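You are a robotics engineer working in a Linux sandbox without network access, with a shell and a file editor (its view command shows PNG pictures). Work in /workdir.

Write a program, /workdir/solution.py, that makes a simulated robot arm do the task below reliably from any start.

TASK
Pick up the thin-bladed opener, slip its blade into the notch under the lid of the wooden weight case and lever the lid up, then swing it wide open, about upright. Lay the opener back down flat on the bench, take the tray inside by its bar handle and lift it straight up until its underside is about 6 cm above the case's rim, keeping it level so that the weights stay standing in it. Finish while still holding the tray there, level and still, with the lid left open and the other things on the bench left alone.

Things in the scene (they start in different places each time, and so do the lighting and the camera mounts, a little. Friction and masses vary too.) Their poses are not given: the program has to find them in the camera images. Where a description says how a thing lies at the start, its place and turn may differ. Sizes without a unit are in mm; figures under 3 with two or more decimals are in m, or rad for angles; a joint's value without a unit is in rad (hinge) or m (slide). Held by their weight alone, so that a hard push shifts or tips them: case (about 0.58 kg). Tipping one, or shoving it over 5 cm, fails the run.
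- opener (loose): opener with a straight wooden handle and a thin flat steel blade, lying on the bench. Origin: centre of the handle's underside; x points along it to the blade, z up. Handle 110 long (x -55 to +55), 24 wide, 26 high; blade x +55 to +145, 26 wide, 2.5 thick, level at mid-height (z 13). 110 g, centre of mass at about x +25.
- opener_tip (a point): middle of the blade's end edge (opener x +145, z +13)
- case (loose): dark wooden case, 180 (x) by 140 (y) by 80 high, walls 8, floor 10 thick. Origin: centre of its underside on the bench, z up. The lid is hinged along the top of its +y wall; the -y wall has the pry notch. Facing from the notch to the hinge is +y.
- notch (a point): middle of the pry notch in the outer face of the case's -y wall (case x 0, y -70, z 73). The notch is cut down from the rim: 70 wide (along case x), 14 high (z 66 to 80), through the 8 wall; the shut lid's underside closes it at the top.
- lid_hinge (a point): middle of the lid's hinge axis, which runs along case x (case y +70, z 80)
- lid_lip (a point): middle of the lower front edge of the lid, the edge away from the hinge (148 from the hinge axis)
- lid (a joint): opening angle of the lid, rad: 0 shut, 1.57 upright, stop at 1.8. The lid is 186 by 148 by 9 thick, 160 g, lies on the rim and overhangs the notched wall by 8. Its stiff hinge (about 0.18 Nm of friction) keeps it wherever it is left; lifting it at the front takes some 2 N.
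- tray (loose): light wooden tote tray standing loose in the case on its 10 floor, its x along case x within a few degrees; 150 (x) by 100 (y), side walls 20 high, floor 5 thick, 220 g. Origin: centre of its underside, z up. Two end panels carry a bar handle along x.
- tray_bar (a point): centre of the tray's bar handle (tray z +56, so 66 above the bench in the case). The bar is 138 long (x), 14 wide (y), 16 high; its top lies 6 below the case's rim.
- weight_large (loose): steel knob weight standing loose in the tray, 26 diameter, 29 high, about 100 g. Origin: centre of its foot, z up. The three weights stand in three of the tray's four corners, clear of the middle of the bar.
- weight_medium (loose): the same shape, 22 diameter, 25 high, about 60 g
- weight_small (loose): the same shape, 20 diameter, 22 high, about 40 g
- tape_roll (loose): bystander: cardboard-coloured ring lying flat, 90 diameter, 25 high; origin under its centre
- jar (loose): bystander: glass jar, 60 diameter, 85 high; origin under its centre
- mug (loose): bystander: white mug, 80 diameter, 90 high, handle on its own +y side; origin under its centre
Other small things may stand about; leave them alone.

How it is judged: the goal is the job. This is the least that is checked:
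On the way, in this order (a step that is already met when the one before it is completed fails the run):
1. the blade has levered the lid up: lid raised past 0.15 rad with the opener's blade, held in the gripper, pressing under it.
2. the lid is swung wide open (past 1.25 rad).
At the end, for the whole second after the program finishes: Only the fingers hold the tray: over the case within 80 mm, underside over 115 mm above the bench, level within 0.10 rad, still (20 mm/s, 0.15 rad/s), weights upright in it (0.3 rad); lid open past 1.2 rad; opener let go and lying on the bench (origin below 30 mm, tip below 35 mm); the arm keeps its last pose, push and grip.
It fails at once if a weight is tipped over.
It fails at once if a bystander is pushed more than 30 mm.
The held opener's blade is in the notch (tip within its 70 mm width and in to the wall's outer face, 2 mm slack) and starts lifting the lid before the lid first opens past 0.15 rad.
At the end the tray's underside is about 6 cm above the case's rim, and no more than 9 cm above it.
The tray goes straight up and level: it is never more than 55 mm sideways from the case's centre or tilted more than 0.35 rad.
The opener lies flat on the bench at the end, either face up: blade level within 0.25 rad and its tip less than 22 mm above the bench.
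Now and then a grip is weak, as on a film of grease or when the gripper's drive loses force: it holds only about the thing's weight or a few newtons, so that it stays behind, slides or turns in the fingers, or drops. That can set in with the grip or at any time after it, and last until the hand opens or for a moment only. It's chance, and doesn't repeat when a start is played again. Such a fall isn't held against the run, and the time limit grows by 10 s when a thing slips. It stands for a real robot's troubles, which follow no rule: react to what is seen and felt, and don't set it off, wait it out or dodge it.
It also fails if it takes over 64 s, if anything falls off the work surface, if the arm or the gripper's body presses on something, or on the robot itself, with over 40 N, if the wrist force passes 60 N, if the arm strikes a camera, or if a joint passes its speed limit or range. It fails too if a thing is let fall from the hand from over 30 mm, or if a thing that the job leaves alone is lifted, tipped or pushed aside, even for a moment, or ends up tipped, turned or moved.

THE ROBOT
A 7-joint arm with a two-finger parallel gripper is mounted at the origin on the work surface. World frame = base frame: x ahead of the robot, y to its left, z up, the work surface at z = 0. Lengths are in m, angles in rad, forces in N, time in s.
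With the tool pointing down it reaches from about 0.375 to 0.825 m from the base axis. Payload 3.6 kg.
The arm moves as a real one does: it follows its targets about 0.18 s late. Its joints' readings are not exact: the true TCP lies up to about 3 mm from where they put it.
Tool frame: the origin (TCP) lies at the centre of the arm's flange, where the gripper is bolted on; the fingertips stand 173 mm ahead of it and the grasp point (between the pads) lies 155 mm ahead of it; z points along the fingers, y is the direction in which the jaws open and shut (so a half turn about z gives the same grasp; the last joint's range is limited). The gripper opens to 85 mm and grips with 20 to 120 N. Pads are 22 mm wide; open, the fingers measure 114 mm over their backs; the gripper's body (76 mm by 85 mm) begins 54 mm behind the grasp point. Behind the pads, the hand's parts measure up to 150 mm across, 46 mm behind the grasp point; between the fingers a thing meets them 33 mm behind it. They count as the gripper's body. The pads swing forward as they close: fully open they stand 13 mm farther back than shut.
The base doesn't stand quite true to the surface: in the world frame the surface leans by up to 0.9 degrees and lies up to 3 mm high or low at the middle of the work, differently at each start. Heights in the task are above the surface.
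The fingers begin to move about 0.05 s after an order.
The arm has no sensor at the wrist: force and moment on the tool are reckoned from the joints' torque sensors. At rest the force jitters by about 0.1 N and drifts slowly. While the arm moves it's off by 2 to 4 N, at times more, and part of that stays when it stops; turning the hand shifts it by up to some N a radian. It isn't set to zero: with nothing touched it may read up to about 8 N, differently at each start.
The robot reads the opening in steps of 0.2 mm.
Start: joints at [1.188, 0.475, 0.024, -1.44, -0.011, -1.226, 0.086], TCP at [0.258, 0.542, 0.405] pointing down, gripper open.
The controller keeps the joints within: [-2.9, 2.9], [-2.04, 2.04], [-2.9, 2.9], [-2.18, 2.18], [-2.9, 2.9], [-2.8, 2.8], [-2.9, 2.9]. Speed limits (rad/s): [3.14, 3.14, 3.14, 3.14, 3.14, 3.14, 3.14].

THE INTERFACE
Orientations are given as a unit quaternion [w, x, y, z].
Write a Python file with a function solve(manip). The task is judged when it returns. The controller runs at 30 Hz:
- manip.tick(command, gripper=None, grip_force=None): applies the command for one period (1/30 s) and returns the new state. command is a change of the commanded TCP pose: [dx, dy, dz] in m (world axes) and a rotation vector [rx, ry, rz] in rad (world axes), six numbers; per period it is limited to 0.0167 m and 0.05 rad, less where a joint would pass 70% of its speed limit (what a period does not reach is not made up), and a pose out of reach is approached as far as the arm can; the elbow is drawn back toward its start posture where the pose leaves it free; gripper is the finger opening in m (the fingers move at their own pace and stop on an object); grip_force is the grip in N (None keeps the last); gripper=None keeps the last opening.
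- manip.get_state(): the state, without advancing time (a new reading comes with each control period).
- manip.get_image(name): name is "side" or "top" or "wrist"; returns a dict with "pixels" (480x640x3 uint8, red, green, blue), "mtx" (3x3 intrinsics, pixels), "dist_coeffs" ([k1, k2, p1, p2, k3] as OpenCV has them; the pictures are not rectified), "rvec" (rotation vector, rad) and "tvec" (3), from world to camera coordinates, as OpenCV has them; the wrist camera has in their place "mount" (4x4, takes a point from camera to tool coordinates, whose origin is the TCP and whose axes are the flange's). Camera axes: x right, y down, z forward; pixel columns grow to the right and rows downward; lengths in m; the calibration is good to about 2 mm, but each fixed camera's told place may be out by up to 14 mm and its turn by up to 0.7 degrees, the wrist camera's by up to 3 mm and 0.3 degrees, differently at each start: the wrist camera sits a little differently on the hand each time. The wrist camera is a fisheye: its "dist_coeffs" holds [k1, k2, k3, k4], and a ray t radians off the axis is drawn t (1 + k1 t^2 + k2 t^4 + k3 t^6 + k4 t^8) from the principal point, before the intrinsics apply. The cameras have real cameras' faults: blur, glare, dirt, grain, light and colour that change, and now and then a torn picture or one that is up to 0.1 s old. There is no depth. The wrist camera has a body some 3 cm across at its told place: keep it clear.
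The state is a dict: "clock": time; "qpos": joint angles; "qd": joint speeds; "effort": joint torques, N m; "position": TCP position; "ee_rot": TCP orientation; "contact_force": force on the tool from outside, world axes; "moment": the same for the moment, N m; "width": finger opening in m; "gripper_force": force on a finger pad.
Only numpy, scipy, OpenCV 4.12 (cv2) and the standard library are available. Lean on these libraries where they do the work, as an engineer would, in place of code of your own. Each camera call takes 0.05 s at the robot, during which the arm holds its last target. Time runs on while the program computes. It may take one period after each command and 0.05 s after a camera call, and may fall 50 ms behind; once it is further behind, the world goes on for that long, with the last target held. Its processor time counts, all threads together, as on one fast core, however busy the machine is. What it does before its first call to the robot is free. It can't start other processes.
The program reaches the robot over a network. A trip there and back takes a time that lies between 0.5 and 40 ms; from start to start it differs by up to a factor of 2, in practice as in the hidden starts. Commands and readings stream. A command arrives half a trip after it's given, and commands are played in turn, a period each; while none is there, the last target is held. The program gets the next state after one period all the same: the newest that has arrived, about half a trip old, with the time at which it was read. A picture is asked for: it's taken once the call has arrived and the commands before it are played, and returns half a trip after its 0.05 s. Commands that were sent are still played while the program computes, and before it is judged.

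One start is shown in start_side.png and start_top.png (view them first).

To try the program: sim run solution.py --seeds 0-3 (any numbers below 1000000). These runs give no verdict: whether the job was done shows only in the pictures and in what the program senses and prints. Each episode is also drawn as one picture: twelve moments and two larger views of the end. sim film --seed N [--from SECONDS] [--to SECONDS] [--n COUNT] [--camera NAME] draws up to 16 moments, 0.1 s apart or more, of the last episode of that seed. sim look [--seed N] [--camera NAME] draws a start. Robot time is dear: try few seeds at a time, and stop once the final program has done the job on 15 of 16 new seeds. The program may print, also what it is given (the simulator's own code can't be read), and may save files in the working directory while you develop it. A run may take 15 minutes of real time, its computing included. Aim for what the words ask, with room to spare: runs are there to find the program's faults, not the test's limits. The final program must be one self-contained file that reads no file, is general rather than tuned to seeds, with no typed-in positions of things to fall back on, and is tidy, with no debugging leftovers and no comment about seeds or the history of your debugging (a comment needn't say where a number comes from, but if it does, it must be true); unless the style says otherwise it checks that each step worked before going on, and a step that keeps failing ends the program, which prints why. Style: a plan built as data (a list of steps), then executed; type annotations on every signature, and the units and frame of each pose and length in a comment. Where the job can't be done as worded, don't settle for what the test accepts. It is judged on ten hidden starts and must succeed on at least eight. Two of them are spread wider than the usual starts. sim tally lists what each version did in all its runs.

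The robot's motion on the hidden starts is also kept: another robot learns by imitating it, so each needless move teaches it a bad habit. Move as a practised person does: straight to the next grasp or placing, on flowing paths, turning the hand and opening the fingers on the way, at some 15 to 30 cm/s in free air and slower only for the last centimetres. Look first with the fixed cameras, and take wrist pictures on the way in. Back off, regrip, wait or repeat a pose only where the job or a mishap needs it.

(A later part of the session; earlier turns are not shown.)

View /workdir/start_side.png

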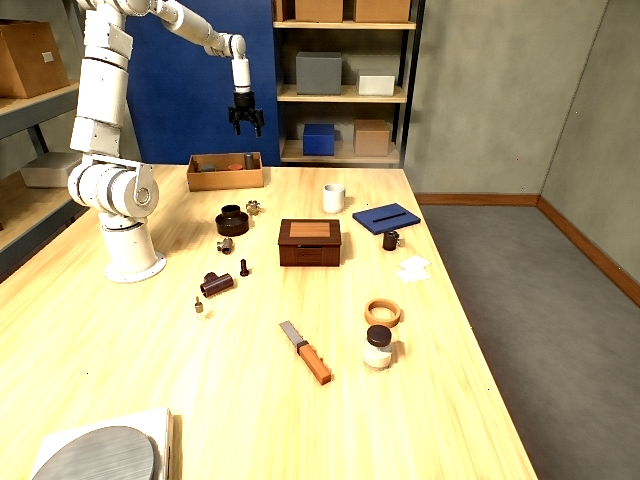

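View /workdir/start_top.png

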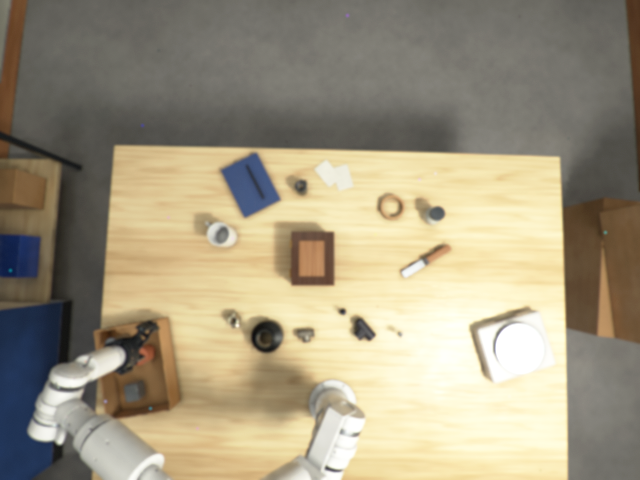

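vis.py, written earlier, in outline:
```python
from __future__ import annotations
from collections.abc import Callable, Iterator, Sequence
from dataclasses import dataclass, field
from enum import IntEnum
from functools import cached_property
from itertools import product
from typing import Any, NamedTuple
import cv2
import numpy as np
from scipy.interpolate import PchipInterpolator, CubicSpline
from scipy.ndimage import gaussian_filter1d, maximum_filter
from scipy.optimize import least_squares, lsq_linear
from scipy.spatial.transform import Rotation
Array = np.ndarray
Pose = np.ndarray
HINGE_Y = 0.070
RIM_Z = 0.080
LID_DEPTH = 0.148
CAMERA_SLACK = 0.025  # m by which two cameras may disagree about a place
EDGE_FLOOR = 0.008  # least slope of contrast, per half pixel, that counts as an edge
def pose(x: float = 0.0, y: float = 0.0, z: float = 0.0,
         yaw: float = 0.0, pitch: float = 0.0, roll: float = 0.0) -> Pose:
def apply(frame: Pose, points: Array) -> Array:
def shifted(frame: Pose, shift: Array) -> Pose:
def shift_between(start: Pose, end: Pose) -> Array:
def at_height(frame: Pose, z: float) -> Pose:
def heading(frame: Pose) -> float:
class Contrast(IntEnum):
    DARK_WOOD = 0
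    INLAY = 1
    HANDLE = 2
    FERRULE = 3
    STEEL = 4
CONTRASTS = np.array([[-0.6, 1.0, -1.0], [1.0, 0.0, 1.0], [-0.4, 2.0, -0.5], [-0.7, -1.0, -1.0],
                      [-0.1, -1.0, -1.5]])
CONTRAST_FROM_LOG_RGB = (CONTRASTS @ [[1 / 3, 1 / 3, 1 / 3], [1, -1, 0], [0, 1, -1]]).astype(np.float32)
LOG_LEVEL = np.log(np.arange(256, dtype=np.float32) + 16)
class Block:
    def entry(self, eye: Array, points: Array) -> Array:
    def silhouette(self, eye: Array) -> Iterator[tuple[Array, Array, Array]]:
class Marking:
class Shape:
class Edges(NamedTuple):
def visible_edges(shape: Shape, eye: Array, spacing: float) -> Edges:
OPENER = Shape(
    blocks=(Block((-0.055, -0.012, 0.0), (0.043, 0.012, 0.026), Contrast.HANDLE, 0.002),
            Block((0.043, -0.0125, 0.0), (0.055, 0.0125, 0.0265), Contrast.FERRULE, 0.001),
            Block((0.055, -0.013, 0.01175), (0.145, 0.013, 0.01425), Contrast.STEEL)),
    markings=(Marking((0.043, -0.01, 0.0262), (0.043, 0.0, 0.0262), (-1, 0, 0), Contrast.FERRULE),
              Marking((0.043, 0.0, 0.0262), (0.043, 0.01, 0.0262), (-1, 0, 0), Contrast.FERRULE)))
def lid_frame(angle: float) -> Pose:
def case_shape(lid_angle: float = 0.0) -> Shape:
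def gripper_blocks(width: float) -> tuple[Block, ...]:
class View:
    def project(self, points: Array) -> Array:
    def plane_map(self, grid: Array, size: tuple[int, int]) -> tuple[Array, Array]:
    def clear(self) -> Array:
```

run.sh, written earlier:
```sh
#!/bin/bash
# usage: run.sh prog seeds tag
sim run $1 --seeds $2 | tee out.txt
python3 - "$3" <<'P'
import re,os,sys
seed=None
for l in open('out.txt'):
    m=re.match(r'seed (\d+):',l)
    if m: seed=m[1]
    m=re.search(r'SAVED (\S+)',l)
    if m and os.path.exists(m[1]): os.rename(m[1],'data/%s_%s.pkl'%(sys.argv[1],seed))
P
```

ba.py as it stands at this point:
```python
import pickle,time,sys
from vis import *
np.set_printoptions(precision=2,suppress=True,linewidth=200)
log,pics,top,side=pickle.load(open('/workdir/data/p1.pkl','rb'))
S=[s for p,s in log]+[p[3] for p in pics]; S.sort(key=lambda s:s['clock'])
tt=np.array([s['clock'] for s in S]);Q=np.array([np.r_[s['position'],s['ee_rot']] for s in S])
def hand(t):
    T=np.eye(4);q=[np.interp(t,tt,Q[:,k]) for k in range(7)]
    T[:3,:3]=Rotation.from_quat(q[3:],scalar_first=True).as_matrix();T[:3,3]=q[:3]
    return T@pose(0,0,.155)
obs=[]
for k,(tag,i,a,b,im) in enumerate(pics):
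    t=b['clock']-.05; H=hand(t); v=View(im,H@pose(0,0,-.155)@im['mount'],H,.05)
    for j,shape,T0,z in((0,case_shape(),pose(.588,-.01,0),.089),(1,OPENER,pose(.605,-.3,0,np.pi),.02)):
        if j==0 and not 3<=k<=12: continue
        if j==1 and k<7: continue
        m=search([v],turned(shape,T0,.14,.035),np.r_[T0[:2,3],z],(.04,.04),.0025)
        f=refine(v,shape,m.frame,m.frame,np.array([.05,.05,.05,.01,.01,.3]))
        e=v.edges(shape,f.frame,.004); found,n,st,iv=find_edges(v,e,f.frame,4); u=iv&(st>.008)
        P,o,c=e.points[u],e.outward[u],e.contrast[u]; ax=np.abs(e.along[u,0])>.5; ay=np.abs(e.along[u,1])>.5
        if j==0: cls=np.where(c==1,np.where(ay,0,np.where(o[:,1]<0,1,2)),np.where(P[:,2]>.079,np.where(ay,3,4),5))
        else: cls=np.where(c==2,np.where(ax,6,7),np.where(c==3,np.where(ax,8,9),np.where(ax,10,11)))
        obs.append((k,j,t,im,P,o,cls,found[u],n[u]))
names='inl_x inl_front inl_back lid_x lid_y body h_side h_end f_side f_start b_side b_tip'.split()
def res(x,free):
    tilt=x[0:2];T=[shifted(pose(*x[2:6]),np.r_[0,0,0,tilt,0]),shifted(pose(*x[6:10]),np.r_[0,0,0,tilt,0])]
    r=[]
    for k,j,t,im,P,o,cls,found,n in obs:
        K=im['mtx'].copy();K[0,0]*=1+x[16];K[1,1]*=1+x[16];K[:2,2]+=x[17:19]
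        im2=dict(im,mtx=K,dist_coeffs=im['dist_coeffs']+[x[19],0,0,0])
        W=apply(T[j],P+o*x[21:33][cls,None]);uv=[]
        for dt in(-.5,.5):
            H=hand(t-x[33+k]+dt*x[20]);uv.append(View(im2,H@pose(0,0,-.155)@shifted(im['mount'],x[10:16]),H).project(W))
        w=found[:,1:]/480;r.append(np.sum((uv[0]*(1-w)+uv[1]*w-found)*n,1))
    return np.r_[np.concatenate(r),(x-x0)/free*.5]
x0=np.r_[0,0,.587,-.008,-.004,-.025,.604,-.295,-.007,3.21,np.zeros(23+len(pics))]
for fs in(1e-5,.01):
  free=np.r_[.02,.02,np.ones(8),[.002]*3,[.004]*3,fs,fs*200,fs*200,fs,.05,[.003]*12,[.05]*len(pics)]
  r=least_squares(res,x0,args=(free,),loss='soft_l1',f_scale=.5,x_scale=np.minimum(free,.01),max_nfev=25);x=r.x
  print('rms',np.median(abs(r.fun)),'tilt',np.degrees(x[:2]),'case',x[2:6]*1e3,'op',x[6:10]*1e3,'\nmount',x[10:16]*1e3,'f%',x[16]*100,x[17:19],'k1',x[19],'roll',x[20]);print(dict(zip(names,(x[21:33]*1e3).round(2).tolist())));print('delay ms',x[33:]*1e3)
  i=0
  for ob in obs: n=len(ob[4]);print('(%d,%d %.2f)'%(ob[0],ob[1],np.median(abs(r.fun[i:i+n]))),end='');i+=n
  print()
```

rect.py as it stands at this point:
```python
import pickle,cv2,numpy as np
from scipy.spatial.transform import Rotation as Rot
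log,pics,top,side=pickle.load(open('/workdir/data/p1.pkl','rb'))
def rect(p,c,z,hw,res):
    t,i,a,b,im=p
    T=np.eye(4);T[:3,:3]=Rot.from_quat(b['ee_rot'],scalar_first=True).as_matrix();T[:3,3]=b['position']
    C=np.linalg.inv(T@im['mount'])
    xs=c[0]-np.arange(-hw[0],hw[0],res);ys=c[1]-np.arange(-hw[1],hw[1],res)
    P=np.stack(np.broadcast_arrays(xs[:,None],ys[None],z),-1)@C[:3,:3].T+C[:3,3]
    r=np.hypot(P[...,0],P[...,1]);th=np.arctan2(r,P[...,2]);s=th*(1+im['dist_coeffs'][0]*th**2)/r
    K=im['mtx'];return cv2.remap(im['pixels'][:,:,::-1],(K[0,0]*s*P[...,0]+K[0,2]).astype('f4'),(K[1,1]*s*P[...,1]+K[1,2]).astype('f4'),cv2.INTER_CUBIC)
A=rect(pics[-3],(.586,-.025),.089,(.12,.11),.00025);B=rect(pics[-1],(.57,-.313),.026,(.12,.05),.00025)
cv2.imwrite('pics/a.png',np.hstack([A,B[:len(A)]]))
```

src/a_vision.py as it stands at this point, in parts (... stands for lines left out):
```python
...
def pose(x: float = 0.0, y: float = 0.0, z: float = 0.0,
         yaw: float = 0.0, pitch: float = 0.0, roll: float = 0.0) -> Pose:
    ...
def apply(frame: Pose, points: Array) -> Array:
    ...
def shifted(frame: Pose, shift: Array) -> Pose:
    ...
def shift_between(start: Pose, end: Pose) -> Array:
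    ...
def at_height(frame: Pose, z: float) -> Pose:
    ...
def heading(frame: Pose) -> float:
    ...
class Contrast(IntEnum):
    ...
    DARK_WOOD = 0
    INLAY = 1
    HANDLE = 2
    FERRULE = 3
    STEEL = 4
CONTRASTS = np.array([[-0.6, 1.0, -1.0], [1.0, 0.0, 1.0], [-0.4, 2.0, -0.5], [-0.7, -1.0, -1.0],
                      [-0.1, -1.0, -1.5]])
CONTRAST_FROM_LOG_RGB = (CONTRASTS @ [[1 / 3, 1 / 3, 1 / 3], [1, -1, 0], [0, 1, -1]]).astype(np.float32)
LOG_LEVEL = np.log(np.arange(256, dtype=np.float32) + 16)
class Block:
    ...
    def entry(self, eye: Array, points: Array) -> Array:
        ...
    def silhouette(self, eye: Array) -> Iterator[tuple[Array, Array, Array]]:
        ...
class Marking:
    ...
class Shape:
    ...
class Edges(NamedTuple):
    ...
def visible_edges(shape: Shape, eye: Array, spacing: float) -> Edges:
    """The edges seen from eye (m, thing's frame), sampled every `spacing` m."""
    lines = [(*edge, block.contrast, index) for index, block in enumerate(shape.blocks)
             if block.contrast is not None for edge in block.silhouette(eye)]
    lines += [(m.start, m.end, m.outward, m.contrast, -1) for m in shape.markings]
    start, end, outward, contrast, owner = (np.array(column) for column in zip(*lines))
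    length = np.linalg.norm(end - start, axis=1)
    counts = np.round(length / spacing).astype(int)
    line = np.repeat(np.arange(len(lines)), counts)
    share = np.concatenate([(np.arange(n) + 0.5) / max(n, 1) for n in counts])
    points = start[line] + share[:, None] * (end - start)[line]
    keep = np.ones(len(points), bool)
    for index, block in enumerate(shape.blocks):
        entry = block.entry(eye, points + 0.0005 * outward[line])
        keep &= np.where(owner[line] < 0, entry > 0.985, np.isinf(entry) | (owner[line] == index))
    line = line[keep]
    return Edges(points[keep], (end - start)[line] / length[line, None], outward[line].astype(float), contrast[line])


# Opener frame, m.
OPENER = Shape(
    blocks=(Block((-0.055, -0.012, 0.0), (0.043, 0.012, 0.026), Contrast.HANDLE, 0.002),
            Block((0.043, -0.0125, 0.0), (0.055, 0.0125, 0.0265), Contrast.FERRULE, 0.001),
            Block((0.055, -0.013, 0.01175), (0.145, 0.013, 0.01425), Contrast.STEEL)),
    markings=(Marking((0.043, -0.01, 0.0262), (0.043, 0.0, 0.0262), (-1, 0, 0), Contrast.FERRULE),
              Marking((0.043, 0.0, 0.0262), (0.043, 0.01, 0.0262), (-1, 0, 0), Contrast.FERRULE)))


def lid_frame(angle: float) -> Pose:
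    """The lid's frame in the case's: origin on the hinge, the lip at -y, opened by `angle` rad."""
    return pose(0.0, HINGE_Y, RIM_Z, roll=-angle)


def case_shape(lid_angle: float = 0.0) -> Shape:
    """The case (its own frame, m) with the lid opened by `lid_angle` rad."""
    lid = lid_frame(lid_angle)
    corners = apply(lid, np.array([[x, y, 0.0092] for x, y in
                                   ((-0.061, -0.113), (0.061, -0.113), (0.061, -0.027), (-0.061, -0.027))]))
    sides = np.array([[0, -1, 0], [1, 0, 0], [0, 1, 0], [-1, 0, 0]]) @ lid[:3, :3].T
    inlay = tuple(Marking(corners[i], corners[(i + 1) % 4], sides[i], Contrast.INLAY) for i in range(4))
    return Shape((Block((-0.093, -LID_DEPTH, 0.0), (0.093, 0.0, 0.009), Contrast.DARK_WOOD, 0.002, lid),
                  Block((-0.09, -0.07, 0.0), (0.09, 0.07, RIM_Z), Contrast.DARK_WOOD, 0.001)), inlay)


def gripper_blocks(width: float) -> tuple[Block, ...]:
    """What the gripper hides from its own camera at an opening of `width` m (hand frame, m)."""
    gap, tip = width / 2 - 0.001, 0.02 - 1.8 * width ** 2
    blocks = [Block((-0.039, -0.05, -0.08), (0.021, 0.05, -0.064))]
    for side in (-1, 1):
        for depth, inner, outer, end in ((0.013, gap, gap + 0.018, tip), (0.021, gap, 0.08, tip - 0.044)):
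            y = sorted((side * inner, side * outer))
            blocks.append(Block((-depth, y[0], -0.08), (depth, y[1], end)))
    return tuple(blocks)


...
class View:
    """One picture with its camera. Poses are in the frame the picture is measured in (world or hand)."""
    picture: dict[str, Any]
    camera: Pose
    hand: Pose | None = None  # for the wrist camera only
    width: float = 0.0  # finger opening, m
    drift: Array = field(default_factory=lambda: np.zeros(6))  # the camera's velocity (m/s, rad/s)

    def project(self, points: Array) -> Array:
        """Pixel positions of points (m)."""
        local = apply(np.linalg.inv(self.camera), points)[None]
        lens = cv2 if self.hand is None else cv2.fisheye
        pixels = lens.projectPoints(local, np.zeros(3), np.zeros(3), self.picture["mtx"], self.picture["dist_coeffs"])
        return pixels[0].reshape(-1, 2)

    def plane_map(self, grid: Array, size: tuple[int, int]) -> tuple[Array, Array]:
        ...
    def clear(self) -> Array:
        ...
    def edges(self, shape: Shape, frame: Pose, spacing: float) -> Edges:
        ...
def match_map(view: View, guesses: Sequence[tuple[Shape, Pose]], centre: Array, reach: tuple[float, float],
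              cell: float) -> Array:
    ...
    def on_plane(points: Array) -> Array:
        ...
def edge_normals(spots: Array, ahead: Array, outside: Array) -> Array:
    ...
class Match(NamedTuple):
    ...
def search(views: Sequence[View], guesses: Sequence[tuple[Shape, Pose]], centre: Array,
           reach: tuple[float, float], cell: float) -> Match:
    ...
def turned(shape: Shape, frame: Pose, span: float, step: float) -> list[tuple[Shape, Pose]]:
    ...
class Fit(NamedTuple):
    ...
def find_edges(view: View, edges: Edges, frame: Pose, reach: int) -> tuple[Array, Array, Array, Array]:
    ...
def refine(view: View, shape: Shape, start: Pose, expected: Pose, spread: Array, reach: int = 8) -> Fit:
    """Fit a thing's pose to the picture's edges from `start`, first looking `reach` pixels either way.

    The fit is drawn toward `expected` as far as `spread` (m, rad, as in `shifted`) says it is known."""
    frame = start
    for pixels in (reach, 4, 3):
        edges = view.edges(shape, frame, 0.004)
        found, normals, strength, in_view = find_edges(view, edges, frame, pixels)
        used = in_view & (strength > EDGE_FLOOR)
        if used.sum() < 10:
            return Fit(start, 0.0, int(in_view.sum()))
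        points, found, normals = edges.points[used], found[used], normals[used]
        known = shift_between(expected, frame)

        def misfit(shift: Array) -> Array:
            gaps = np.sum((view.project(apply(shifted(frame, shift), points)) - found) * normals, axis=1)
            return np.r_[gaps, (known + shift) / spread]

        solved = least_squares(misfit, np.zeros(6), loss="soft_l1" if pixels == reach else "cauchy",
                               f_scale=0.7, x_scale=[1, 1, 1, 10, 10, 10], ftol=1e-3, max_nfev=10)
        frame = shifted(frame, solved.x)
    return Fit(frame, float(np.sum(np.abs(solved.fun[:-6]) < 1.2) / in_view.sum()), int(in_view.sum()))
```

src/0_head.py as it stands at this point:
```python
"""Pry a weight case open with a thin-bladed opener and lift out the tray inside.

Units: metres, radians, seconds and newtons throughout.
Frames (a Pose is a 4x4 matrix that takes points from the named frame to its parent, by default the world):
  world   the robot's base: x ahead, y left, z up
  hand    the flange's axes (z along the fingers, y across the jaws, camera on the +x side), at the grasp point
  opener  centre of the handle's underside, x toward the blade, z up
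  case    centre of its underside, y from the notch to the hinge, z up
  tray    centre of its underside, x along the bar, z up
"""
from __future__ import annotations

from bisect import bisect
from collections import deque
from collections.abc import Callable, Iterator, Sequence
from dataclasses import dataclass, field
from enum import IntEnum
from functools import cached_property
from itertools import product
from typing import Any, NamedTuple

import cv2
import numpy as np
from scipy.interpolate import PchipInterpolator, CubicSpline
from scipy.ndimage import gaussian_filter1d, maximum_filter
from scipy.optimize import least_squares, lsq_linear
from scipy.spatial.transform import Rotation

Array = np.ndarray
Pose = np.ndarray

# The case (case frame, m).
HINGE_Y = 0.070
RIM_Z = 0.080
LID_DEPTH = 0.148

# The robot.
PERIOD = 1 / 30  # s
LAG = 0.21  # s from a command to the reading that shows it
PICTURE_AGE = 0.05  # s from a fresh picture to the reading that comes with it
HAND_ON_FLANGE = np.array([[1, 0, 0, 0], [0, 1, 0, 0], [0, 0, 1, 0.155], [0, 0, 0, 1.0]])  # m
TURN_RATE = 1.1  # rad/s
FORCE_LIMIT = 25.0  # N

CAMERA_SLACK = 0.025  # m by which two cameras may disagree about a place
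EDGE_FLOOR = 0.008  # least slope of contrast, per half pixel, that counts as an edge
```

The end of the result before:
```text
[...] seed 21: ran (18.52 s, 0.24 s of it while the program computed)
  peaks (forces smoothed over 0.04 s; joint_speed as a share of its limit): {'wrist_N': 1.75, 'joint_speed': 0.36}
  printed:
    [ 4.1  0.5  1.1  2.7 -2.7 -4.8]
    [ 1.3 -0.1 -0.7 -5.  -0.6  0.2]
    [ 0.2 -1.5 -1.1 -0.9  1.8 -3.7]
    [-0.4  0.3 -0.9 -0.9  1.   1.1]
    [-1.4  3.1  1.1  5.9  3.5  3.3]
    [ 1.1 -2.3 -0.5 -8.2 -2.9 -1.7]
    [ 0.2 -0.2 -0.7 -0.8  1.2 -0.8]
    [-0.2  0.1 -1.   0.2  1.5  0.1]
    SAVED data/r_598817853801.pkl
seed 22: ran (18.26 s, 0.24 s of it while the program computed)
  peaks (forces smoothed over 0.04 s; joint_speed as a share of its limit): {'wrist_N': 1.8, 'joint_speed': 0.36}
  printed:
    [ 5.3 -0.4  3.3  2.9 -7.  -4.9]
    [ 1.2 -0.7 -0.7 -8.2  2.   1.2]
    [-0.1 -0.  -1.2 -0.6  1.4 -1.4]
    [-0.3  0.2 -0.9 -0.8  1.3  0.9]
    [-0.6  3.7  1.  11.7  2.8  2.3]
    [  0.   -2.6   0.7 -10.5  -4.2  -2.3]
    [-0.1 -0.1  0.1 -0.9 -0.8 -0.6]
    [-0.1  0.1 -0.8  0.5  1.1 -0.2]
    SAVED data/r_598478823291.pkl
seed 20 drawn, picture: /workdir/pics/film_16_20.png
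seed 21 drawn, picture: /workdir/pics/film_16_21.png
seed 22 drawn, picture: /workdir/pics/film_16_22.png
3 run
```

```bash
cd /workdir; cat src/0_head.py src/a_vision.py src/b_arm.py > vis.py; cat > ba.py <<'E'
import pickle,time,sys
from vis import *
np.set_printoptions(precision=2,suppress=True,linewidth=200)
S,pics,notes=pickle.load(open('/workdir/data/cal_%s.pkl'%sys.argv[1],'rb'));pics=pics[2:]
tt=np.array([s['clock'] for s in S]);Q=np.array([np.r_[s['position'],s['ee_rot']] for s in S])
def hand(t):
    T=np.eye(4);q=[np.interp(t,tt,Q[:,k]) for k in range(7)]
    T[:3,:3]=Rotation.from_quat(q[3:],scalar_first=True).as_matrix();T[:3,3]=q[:3]
    return T@pose(0,0,.155)
obs=[];init=[0,0];ims=[]
for k,(tag,clock,im) in enumerate(pics):
    t=clock-.05; H=hand(t); v=View(im,H@pose(0,0,-.155)@im['mount'],H,.05);ims.append(im['pixels'][:,:,::-1])
    for j,shape,T0,z in((0,case_shape(),notes[0][0],.089),(1,OPENER,notes[0][1],.02)):
        if (j==0)!=(k<7): continue
        m=search([v],turned(shape,T0,.14,.035),np.r_[T0[:2,3],z],(.04,.04),.0025)
        f=refine(v,shape,m.frame,m.frame,np.array([.05,.05,.05,.003,.003,.3]))
        if k in(1,7): init[j]=np.r_[f.frame[:3,3],heading(f.frame)]
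        e=v.edges(shape,f.frame,.004); found,n,st,iv=find_edges(v,e,f.frame,4); u=iv&(st>.008)
        P,o,c=e.points[u],e.outward[u],e.contrast[u]; ax=np.abs(e.along[u,0])>.5; ay=np.abs(e.along[u,1])>.5
        if j==0: cls=np.where(c==1,np.where(ay,0,np.where(o[:,1]<0,1,2)),np.where(P[:,2]>.079,np.where(ay,3,4),5))
        else: cls=np.where(c==2,np.where(ax,6,7),np.where(c==3,np.where(ax,8,9),np.where(ax,10,11)))
        obs.append((k,j,t,im,P,o,cls,found[u],n[u]))
cv2.imwrite('pics/c%s.png'%sys.argv[1],np.hstack([ims[i] for i in(2,5,9)]))
names='inl_x inl_front inl_back lid_x lid_y body h_side h_end f_side f_start b_side b_tip'.split()
def res(x,free):
    tilt=x[0:2];T=[shifted(pose(*x[2:6]),np.r_[0,0,0,tilt,0]),shifted(pose(*x[6:10]),np.r_[0,0,0,tilt,0])]
    r=[]
    for k,j,t,im,P,o,cls,found,n in obs:
        K=im['mtx'].copy();K[0,0]*=1+x[16];K[1,1]*=1+x[16];K[:2,2]+=x[17:19]
        im2=dict(im,mtx=K,dist_coeffs=im['dist_coeffs']+[x[19],0,0,0])
        W=apply(T[j],P+o*x[21:33][cls,None]);uv=[]
        for dt in(-.5,.5):
            H=shifted(hand(t-x[33+k]+dt*x[20]),x[43+6*k:49+6*k]);uv.append(View(im2,H@pose(0,0,-.155)@shifted(im['mount'],x[10:16]),H).project(W))
        w=found[:,1:]/480;r.append(np.sum((uv[0]*(1-w)+uv[1]*w-found)*n,1))
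    return np.r_[np.concatenate(r),(x-x0)/free*.5]
x0=np.r_[0,0,init[0],init[1],np.zeros(23+70)]
for fs in(1e-5,.01):
  free=np.r_[.02,.02,np.ones(8),[.002]*3,[.004]*3,fs,fs*200,fs*200,fs,.05,[.003]*12,[.0001]*5,.05,.05,[.0001]*3,([.0002]*3+[.0007]*3)*10]
  r=least_squares(res,x0,args=(free,),loss=lambda z:(lambda m:np.array([np.where(m,2*(np.sqrt(1+z)-1),z),np.where(m,(1+z)**-.5,1),np.where(m,-.5*(1+z)**-1.5,0)]))(np.arange(len(z))<len(z)-len(x0)),f_scale=.5,x_scale=np.minimum(free,.01),max_nfev=15);x=r.x
  print(sys.argv[1],'rms %.3f'%np.median(abs(r.fun)),'tilt',np.degrees(x[:2]),'case',x[2:6]*1e3,'op',x[6:10]*1e3,'\nmount',x[10:16]*1e3,'f%% %.2f'%(x[16]*100),x[17:19],'k1 %.4f roll %.4f'%(x[19],x[20]),'delay ms',x[38:40]*1e3);print(dict(zip(names,(x[21:33]*1e3).round(2).tolist())))
  i=0
  for ob in obs: n=len(ob[4]);print('(%d %.2f)'%(ob[0],np.median(abs(r.fun[i:i+n]))),end='');i+=n
  print()
print((x[43:].reshape(-1,6)*1e3).T)
E
for s in 20 21 22; do OPENBLAS_NUM_THREADS=1 python3 ba.py $s > o$s.txt 2>&1 & done; wait; cat o2?.txt; python3 -c "
import cv2,numpy as np
cv2.imwrite('pics/a.png',np.vstack([cv2.imread('pics/c%d.png'%s) for s in(20,21,22)]))"
```

View /workdir/pics/a.png

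```text
20 rms 0.294 tilt [-0.36 -0.27] case [542.5  156.24  -0.54 -31.23] op [ 569.18 -360.19    1.34 2755.59] 
mount [ 1.34 -1.97  0.05 -7.86 -1.56 -0.16] f% -0.00 [-0. -0.] k1 -0.0000 roll 0.0155 delay ms [ 0.03 32.93]
{'inl_x': -1.1, 'inl_front': -0.51, 'inl_back': -0.51, 'lid_x': -0.47, 'lid_y': -0.54, 'body': -0.76, 'h_side': -0.53, 'h_end': 0.38, 'f_side': 0.51, 'f_start': 0.36, 'b_side': 0.69, 'b_tip': 0.8}
(0 0.26)(1 0.18)(2 0.38)(3 0.23)(4 0.48)(5 0.51)(6 0.28)(7 0.37)(8 0.21)(9 0.47)
20 rms 0.204 tilt [-0.57 -0.55] case [543.04 156.01  -0.55 -29.42] op [ 569.42 -360.61    0.19 2756.27] 
mount [ 2.4  -1.11  0.68 -5.17 -4.52 -0.91] f% 0.76 [-0. -0.] k1 -0.0176 roll 0.0236 delay ms [-2.02 32.76]
{'inl_x': -1.44, 'inl_front': -0.72, 'inl_back': -0.88, 'lid_x': -0.86, 'lid_y': -0.96, 'body': -0.99, 'h_side': -0.6, 'h_end': 0.2, 'f_side': 0.47, 'f_start': 0.28, 'b_side': 0.68, 'b_tip': 1.43}
(0 0.17)(1 0.14)(2 0.18)(3 0.21)(4 0.18)(5 0.23)(6 0.31)(7 0.37)(8 0.20)(9 0.39)
[[ 0.39  0.3  -0.66  0.22 -0.2  -0.18  0.12 -0.1   0.1   0.01]
 [-0.19 -0.02  0.52 -0.33  0.15  0.   -0.13 -0.31  0.01  0.3 ]
 [-0.13  0.02 -0.11  0.19 -0.04  0.05  0.03 -0.13  0.13  0.01]
 [-0.72 -0.22  0.5   0.91 -1.43 -0.19  0.13 -0.57  0.07 -0.23]
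 [-1.29 -0.54  0.63 -0.78  0.72  0.57 -0.53  0.11 -0.14  0.06]
 [-1.11  0.06  1.45 -0.34  0.67 -0.72  0.03 -0.36  0.43 -0.06]]
21 rms 0.292 tilt [-0.13  0.34] case [ 526.83  199.78    1.09 -169.31] op [ 603.58 -213.41    3.58 2716.27] 
mount [-0.24 -1.33 -0.07 -2.86 -1.91  0.15] f% -0.00 [-0. -0.] k1 -0.0000 roll 0.0111 delay ms [16.17  5.61]
{'inl_x': -0.89, 'inl_front': -0.45, 'inl_back': -0.12, 'lid_x': -0.37, 'lid_y': -0.68, 'body': -0.27, 'h_side': -0.33, 'h_end': 0.3, 'f_side': 0.14, 'f_start': 0.55, 'b_side': -0.01, 'b_tip': 0.62}
(0 0.30)(1 0.32)(2 0.47)(3 0.26)(4 0.13)(5 0.37)(6 0.35)(7 1.01)(8 0.44)(9 0.76)
21 rms 0.198 tilt [-0.32  0.88] case [ 526.26  199.39    1.49 -168.7 ] op [ 599.92 -211.84  -10.45 2717.  ] 
mount [ 0.03 -0.92 -0.2  -2.07 -3.28 -0.14] f% -0.02 [-0.  0.] k1 -0.0062 roll 0.0374 delay ms [12.39  0.11]
{'inl_x': -0.93, 'inl_front': -0.27, 'inl_back': -0.25, 'lid_x': -0.32, 'lid_y': -0.5, 'body': 0.07, 'h_side': 0.63, 'h_end': 5.81, 'f_side': 0.95, 'f_start': 1.72, 'b_side': 0.68, 'b_tip': 1.21}
(0 0.18)(1 0.14)(2 0.17)(3 0.15)(4 0.11)(5 0.46)(6 0.74)(7 0.42)(8 0.24)(9 0.58)
[[-0.    0.21 -0.25  0.12 -0.05 -0.06  0.03  0.02  0.07 -0.09]
 [-0.38 -0.2   0.35  0.04  0.18  0.02 -0.01 -0.15  0.04  0.11]
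 [-0.1  -0.12 -0.09 -0.06  0.15  0.03  0.19 -0.04 -0.02  0.06]
 [-1.26 -0.32  0.48  0.31  0.09 -0.04 -0.05 -0.46  0.08  0.06]
 [ 0.01 -0.39  0.25 -0.37  0.33  0.16  0.03 -0.1  -0.09  0.04]
 [-0.31  0.09  0.53  0.19 -0.25 -0.22 -0.01  0.27 -0.04 -0.23]]
22 rms 0.233 tilt [-0.51  0.72] case [547.1   80.56  -3.45   9.07] op [  510.5   -237.97    -4.47 -3005.45] 
mount [ 4.17 -0.91  1.01 -1.98 -9.73 -2.16] f% 0.00 [ 0. -0.] k1 -0.0000 roll 0.0264 delay ms [12.7  4.4]
{'inl_x': -1.16, 'inl_front': -0.62, 'inl_back': -0.41, 'lid_x': -0.54, 'lid_y': -0.65, 'body': -1.04, 'h_side': -0.35, 'h_end': 0.03, 'f_side': 0.24, 'f_start': 0.23, 'b_side': 0.5, 'b_tip': 0.18}
(0 0.16)(1 0.17)(2 0.16)(3 0.44)(4 0.42)(5 0.37)(6 0.29)(7 0.27)(8 0.17)(9 0.31)
22 rms 0.246 tilt [-0.46  0.36] case [547.49  80.76  -3.46   8.92] op [  510.48  -237.79    -4.72 -3005.77] 
mount [ 3.93 -1.77  0.42 -4.57 -8.48 -2.  ] f% 0.61 [-0. -0.] k1 -0.0172 roll 0.0226 delay ms [14.43  6.86]
{'inl_x': -1.22, 'inl_front': -0.72, 'inl_back': -0.43, 'lid_x': -0.57, 'lid_y': -0.74, 'body': -1.17, 'h_side': -0.35, 'h_end': -0.03, 'f_side': 0.26, 'f_start': 0.22, 'b_side': 0.48, 'b_tip': 0.31}
(0 0.19)(1 0.14)(2 0.21)(3 0.34)(4 0.36)(5 0.36)(6 0.36)(7 0.29)(8 0.17)(9 0.30)
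[[ 0.23  0.29 -0.39  0.06 -0.09  0.11 -0.2  -0.01  0.02 -0.  ]
 [-0.18 -0.1   0.39 -0.17  0.04  0.02  0.   -0.11 -0.03  0.14]
 [-0.02 -0.08 -0.17  0.23 -0.25  0.03  0.25 -0.06  0.02  0.04]
 [-0.64 -0.29  0.31  0.72 -1.01  0.05  0.14 -0.26 -0.07  0.08]
 [-0.89 -0.64  0.57 -0.3   0.33 -0.29  0.39 -0.01 -0.01  0.02]
 [-0.29  0.16  0.67 -0.01  0.16 -0.16 -0.44 -0.29 -0.18  0.47]]
```

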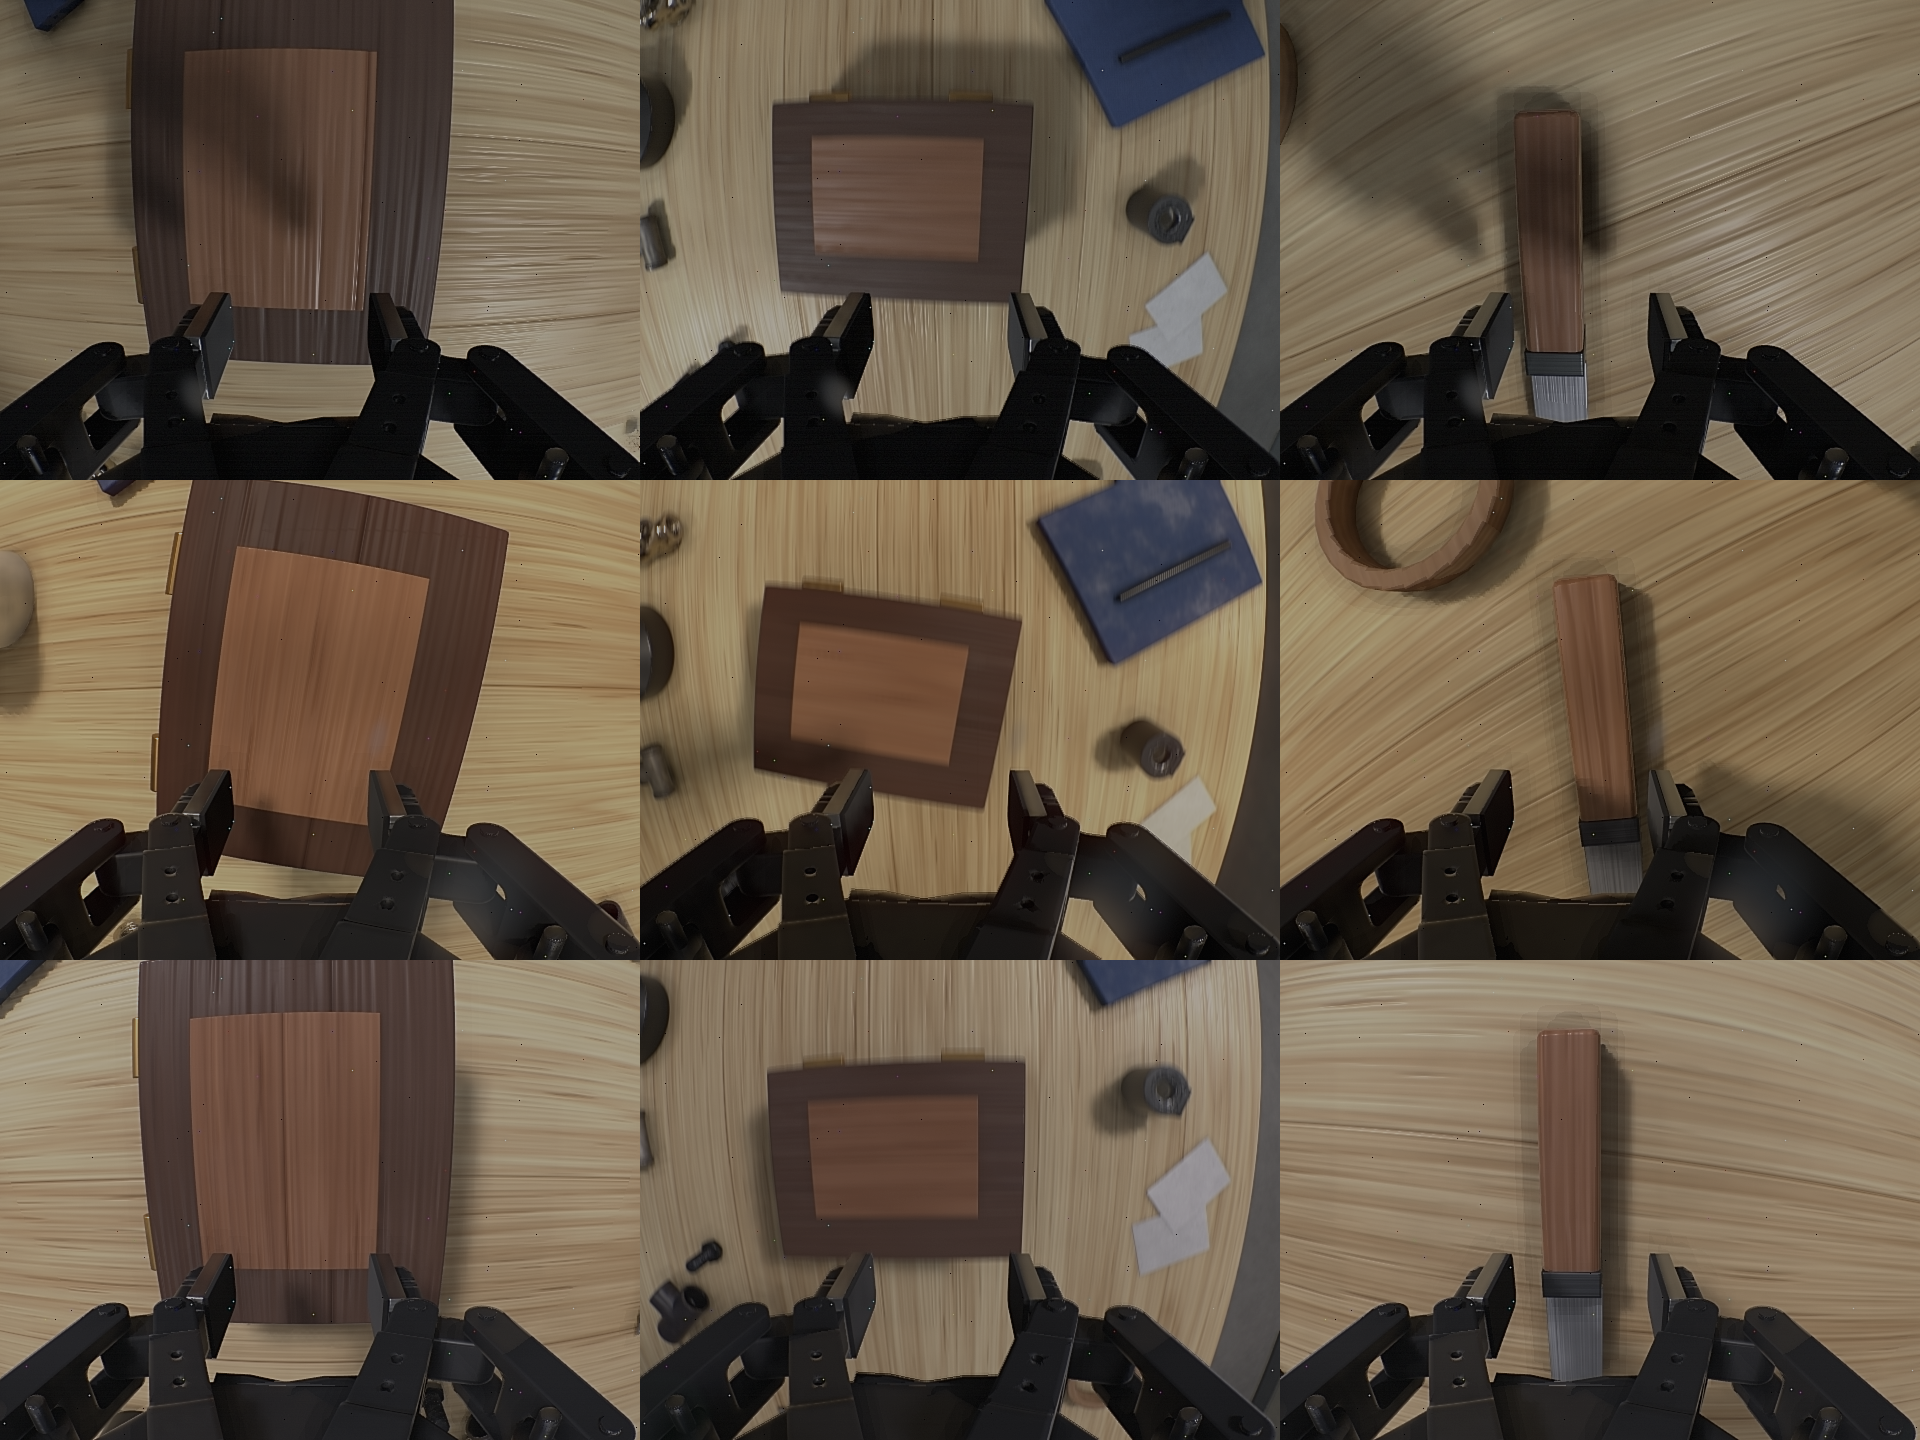

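```bash
cd /workdir; python3 - <<'E'
s=open('src/a_vision.py').read()
s=s.replace("((-0.061, -0.113), (0.061, -0.113), (0.061, -0.027), (-0.061, -0.027))","((-0.06, -0.1125), (0.06, -0.1125), (0.06, -0.0275), (-0.06, -0.0275))")
s=s.replace("Block((-0.093, -LID_DEPTH, 0.0), (0.093, 0.0, 0.009), Contrast.DARK_WOOD, 0.002, lid)","Block((-0.0925, -0.1474, 0.0), (0.0925, -0.0006, 0.009), Contrast.DARK_WOOD, 0.002, lid)")
s=s.replace("Block((-0.09, -0.07, 0.0), (0.09, 0.07, RIM_Z), Contrast.DARK_WOOD, 0.001)","Block((-0.0895, -0.0695, 0.0), (0.0895, 0.0695, RIM_Z), walls, 0.001)")
s=s.replace("def case_shape(lid_angle: float = 0.0)","def case_shape(lid_angle: float = 0.0, walls: Contrast | None = Contrast.DARK_WOOD)")
s=s.replace("(-0.055, -0.012, 0.0), (0.043, 0.012, 0.026)","(-0.055, -0.0117, 0.0), (0.043, 0.0117, 0.026)").replace("(0.043, -0.0125, 0.0), (0.055, 0.0125, 0.0265)","(0.043, -0.0127, 0.0), (0.055, 0.0127, 0.0265)")
s=s.replace("Marking((0.043, -0.01, 0.0262), (0.043, 0.0, 0.0262)","Marking((0.0427, -0.01, 0.0262), (0.0427, 0.0, 0.0262)").replace("Marking((0.043, 0.0, 0.0262), (0.043, 0.01, 0.0262)","Marking((0.0427, 0.0, 0.0262), (0.0427, 0.01, 0.0262)")
s=s.replace("(0.021, 0.05, -0.064))]","(0.018, 0.05, -0.071))]")
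s=s.replace("""        local = apply(np.linalg.inv(self.camera), points)[None]
""","""        to_camera = np.linalg.inv(self.camera)
        local = apply(to_camera, points)
        row_time = ROW_TIME * self.picture["mtx"][1, 1] * local[:, 1:2] / np.linalg.norm(local, axis=1, keepdims=True)
        local = apply(to_camera, points - row_time * self.drift_at(points))[None]
""")
s=s.replace("""    def project(self""","""    def drift_at(self, points: Array) -> Array:
        \"\"\"Velocity (m/s) that points (m) would have if they moved with the camera.\"\"\"
        return self.drift[:3] + np.cross(self.drift[3:], points - self.camera[:3, 3])

    def in_hand(self) -> View:
        \"\"\"This wrist picture, measured in the hand frame.\"\"\"
        return View(self.picture, np.linalg.inv(self.hand) @ self.camera, np.eye(4), self.width)

    def project(self""")
i=s.index("        known = shift_between(expected, frame)")
s=s[:i]+'''        placed = apply(frame, points)
        spots, *nudged = np.split(view.project(np.vstack([placed, *(placed + 1e-4 * np.eye(3)[:, None])])), 4)
        gaps = np.sum((found - spots) * normals, axis=1)
        slopes = np.sum((np.array(nudged) - spots) * normals, axis=2).T / 1e-4
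        jacobian = np.hstack([slopes, np.cross(placed - frame[:3, 3], slopes)])
        pull = shift_between(frame, expected) / spread
        misfit = gaps
        for scale in np.geomspace(pixels, 0.8, 6):  # reweighted least squares, ever stricter about outliers
            weights = 1 / np.hypot(1, misfit / scale) / EDGE_NOISE
            shift = np.linalg.lstsq(np.vstack([jacobian * weights[:, None], np.diag(1 / spread)]),
                                    np.r_[gaps * weights, pull])[0]
            misfit = gaps - jacobian @ shift
        frame = shifted(frame, shift)
    return Fit(frame, float(np.sum(np.abs(misfit) < 1.5) / in_view.sum()), int(in_view.sum()))


def sight(view: View, shape: Shape, guess: Pose, top: float, reach: float, span: float, spread: Array) -> Fit:
    """Find a thing within `reach` m and `span` rad of `guess`; its edges lie about `top` m above its origin."""
    found = search([view], turned(shape, guess, span, 0.04), apply(guess, np.array([0, 0, top])), (reach, reach), 0.0025)
    return refine(view, shape, found.frame, found.frame, spread)


def merge(sightings: Sequence[tuple[View, Pose]]) -> Pose:
    """One pose (world) from several, allowing for each wrist picture being up to STALE s older than it seems."""
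    reference, count = sightings[-1][1], len(sightings)
    rows, targets = [np.hstack([np.zeros((count, 6)), np.eye(count) / 0.04])], [np.zeros(count)]
    for index, (view, frame) in enumerate(sightings):
        error = np.repeat([0.006, 0.04], 3) * np.linalg.norm(view.camera[:3, 3] - frame[:3, 3])
        row = np.eye(6, 6 + count)
        row[:, 6 + index] = np.r_[view.drift_at(frame[:3, 3]), view.drift[3:]]
        rows.append(row / error[:, None])
        targets.append(shift_between(reference, frame) / error)
    bounds = np.r_[np.full(6, -np.inf), np.zeros(count)], np.r_[np.full(6, np.inf), np.full(count, STALE)]
    return shifted(reference, lsq_linear(np.vstack(rows), np.concatenate(targets), bounds, "bvls").x[:6])


'''
open('src/a_vision.py','w').write(s)
s=open('src/0_head.py').read()
s=s.replace("PICTURE_AGE = 0.05 ","PICTURE_AGE = 0.055 ").replace("CAMERA_SLACK =","ROW_TIME = 0.018 / 480  # s between the exposures of two pixel rows\nSTALE = 0.11  # s\nEDGE_NOISE = 1.0  # pixels\nCAMERA_SLACK =")
open('src/0_head.py','w').write(s)
E
cat > src/t1.py <<'E'
np.set_printoptions(precision=1,suppress=True,linewidth=200)
def show(tag,T,*x): print('%.1f'%REC.states[-1]['clock'],tag,T[:3,3]*1e3,np.degrees(Rotation.from_matrix(T[:3,:3]).as_euler('ZYX')),*['%.2f'%v for v in x])
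def down(p,yaw): return pose(*p,yaw,0,np.pi)
LEVEL=np.array([.05,.05,.05,.003,.003,.3])
def solve(manip):
    arm=Arm(manip); vs=[arm.fixed_view('top'),arm.fixed_view('side')]
    case=search(vs,turned(case_shape(0,None),pose(.6,0,0),np.pi/2,np.pi/30),np.array([.6,0,.089]),(.27,.5),.006).frame
    op=search(vs,turned(OPENER,pose(.6,0,0),np.pi,np.pi/24),np.array([.6,0,.02]),(.27,.55),.005).frame
    REC.notes.append((case,op)); arm.grip(.05); show('case',case);show('op',op)
    def grasp(op): return down(apply(op,np.array([.025,0,.021])),heading(op)+np.pi)
    above=at_height(grasp(op),.22); yaw=heading(above)
    over=down(np.r_[case[:2,3]-.05*np.array([np.cos(yaw),np.sin(yaw)]),.22],yaw)
    way=over[:3,3]-arm.hand[:3,3]; way[2]=0; way/=np.linalg.norm(way)
    arm.move(over,above,speed=.26,ramp=.6); seen=[]
    for d in(-.055,.0):
        arm.run_until(lambda:(arm.hand[:3,3]-over[:3,3])@way>d); v=arm.wrist_view()
        f=sight(v,case_shape(),case,.089,.05,.12,LEVEL); seen.append((v,f.frame)); show('case',*f)
    case=merge(seen); show('CASE',case)
    arm.flow(); v=arm.wrist_view(); f=sight(v,OPENER,op,.02,.05,.16,LEVEL); seen=[(v,f.frame)]; show('op',*f); op=f.frame
    arm.move(at_height(grasp(op),.06),speed=.2)
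    arm.run_until(lambda:arm.hand[2,3]<.135); v=arm.wrist_view(); f=sight(v,OPENER,op,.02,.025,.04,LEVEL); seen.append((v,f.frame)); show('op',*f)
    op=merge(seen); show('OP',op)
    arm.move(grasp(op),speed=.08,ramp=.4); arm.finish(.1); arm.grip(0,100); arm.finish(.45)
    held=np.linalg.inv(arm.hand)@op; show('held0',held,arm.width*1e3,arm.pad_force); REC.notes.append((case,op,held))
    HS=np.array([.004,.004,.004,.005,.01,.03])
    def look(tag):
        f=refine(arm.wrist_view().in_hand(),OPENER,held,held,HS,14); show(tag,f.frame@pose(.145,0,.013),*f[1:],*arm.force,arm.pad_force); return f.frame
    show('tip0',held@pose(.145,0,.013)); h1=look('tip1'); placed=arm.hand
    def hand(y,z,pitch): return case@pose(0,y,z,np.pi/2,pitch)@pose(-.145,0,-.013)@np.linalg.inv(held)
    pre=hand(-.1,.073,.175)
    arm.move(at_height(arm.hand,.13),speed=.2,ramp=.4); arm.flow(); arm.move(at_height(pre,.14),speed=.25); arm.flow(); arm.move(pre,speed=.15,ramp=.4); arm.finish(0)
    h2=look('tip2'); arm.move(hand(-.052,.073,.175),speed=.06,ramp=.3); arm.finish(.5)
    f0=arm.force; arm.move(hand(-.052,.060,.175),speed=.005,ramp=.2); tr=[]
    while arm.strokes and arm.forces[-1][2]-f0[2]<4.5:
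        arm.tick(); tr.append([(np.linalg.inv(case)@arm.hand@h@[.135,0,.01175,1])[2]*1e3-66 for h in(held,h1,h2)]+[arm.forces[-1][2]-f0[2]])
    print(np.array(tr)[-16::2].T); REC.notes.append(tr)
    arm.halt(); arm.move(hand(-.052,.073,.175),speed=.06,ramp=.2); arm.finish(); look('tip3')
    def arc(a): return hand(.07-.122*np.cos(a),.08+.122*np.sin(a),np.interp(a,[0,.7],[.175,-.175]))
    arm.move(*[arc(a) for a in np.linspace(.05,1.68,14)],speed=.1)
    for k in range(3):
        t=arm.time+.6; arm.run_until(lambda:arm.time>t); look('swing')
    arm.finish(); look('end'); arm.fixed_view('side'); arm.fixed_view('top')
    arm.move(at_height(placed,.13),speed=.25); arm.flow(); arm.move(at_height(placed,placed[2,3]+.001),speed=.12); arm.finish(); print(arm.force); arm.grip(.04); arm.finish(.2)
    arm.move(at_height(placed,.2),speed=.25); arm.flow(); c=down(apply(case,np.array([0,-.02,.2])),heading(case)); arm.move(c,speed=.25); arm.finish(); arm.wrist_view(); arm.fixed_view('side')
    arm.move(at_height(c,.13),speed=.2); arm.finish(); arm.wrist_view()
E
cat src/0_head.py src/a_vision.py src/b_arm.py src/t1.py src/rec.py > dev.py; ./run.sh dev.py 20-22 t1
```

```text
seed 20: ran (7.96 s, 0.23 s of it while the program computed)
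  peaks (forces smoothed over 0.04 s; joint_speed as a share of its limit): {'wrist_N': 23.75, 'joint_speed': 0.21}
  printed:
    0.1 case [540. 144.   0.] [-0.  0.  0.]
    0.1 op [ 570. -375.    0.] [157.5   0.    0. ]
    2.4 case [541.4 160.4  -1.4] [-1.8 -0.  -0.1] 0.97 220.00
    2.8 case [541.7 158.2  -0.9] [-2. -0.  0.] 0.92 235.00
    2.8 CASE [541.4 160.2  -1.1] [-1.9 -0.  -0. ]
    4.4 op [ 569.  -356.7    3.8] [159.2  -0.   -0. ] 0.66 113.00
    5.4 op [ 568.4 -360.8    4.6] [157.7  -0.   -0. ] 0.98 113.00
    5.4 OP [ 568.6 -359.5    4.4] [158.2  -0.   -0. ]
    Traceback (most recent call last):
      File "/workdir/dev.py", line 623, in solve
        try: _solve(REC)
             ~~~~~~^^^^^
      File "/workdir/dev.py", line 586, in solve
        arm.move(grasp(op),speed=.08,ramp=.4); arm.finish(.1); arm.grip(0,100); arm.finish(.45)
                                                                                ~~~~~~~~~~^^^^^
      File "/workdir/dev.py", line 526, in finish
        self.tick()
        ~~~~~~~~~^^
      File "/workdir/dev.py", line 494, in tick
        raise Mishap("the hand ran into something")
    program.Mishap: the hand ran into something
    
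    SAVED data/r_718836461657.pkl
seed 21: ran (7.47 s, 0.21 s of it while the program computed)
  peaks (forces smoothed over 0.04 s; joint_speed as a share of its limit): {'wrist_N': 34.58, 'joint_speed': 0.28}
  printed:
    0.1 case [540. 204.   0.] [-12.   0.   0.]
    0.1 op [ 610. -210.    0.] [150.   0.   0.]
    2.2 case [530.9 188.3  -0.6] [-11.2  -0.    0.1] 0.86 204.00
    2.5 case [528.3 197.4   0.8] [-9.7  0.2 -0.2] 1.00 244.00
    2.5 CASE [528.4 197.2   0.4] [-10.    0.1  -0.1]
    3.8 op [ 607.1 -226.6    1.6] [155.7  -0.   -0. ] 0.85 123.00
    4.8 op [ 605.3 -214.5    1.1] [156.   -0.   -0.1] 0.97 119.00
    4.8 OP [ 605.3 -214.7    1.6] [155.9  -0.   -0.1]
    Traceback (most recent call last):
      File "/workdir/dev.py", line 623, in solve
        try: _solve(REC)
             ~~~~~~^^^^^
      File "/workdir/dev.py", line 586, in solve
        arm.move(grasp(op),speed=.08,ramp=.4); arm.finish(.1); arm.grip(0,100); arm.finish(.45)
                                                                                ~~~~~~~~~~^^^^^
      File "/workdir/dev.py", line 526, in finish
        self.tick()
        ~~~~~~~~~^^
      File "/workdir/dev.py", line 494, in tick
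        raise Mishap("the hand ran into something")
    program.Mishap: the hand ran into something
    
    SAVED data/r_717891520353.pkl
seed 22: ran (6.23 s, 0.22 s of it while the program computed)
  peaks (forces smoothed over 0.04 s; joint_speed as a share of its limit): {'wrist_N': 63.97, 'joint_speed': 0.33}
  printed:
    0.1 case [546.  72.   0.] [-0.  0.  0.]
    0.1 op [ 500. -245.    0.] [-172.5    0.     0. ]
    2.8 case [546.4  80.5  -4.4] [0.6 0.1 0.3] 0.86 247.00
    3.1 case [546.5  78.4  -3. ] [ 0.3  0.1 -0.1] 1.00 245.00
    3.1 CASE [546.4  80.3  -3.7] [0.4 0.1 0.1]
    3.9 op [ 509.8 -240.3   -4.4] [-172.4    0.    -0. ] 0.97 86.00
    4.9 op [ 509.4 -238.2  -14.3] [-172.3   -0.1   -0.1] 0.98 129.00
    4.9 OP [ 509.5 -238.5   -5.1] [-172.4   -0.    -0.1]
    Traceback (most recent call last):
      File "/workdir/dev.py", line 623, in solve
        try: _solve(REC)
             ~~~~~~^^^^^
      File "/workdir/dev.py", line 586, in solve
        arm.move(grasp(op),speed=.08,ramp=.4); arm.finish(.1); arm.grip(0,100); arm.finish(.45)
                                                                                ~~~~~~~~~~^^^^^
      File "/workdir/dev.py", line 526, in finish
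        self.tick()
        ~~~~~~~~~^^
      File "/workdir/dev.py", line 494, in tick
        raise Mishap("the hand ran into something")
    program.Mishap: the hand ran into something
    
    SAVED data/r_717977208708.pkl
seed 20 drawn, picture: /workdir/pics/film_19_20.png
seed 21 drawn, picture: /workdir/pics/film_19_21.png
seed 22 drawn, picture: /workdir/pics/film_19_22.png
3 run
```

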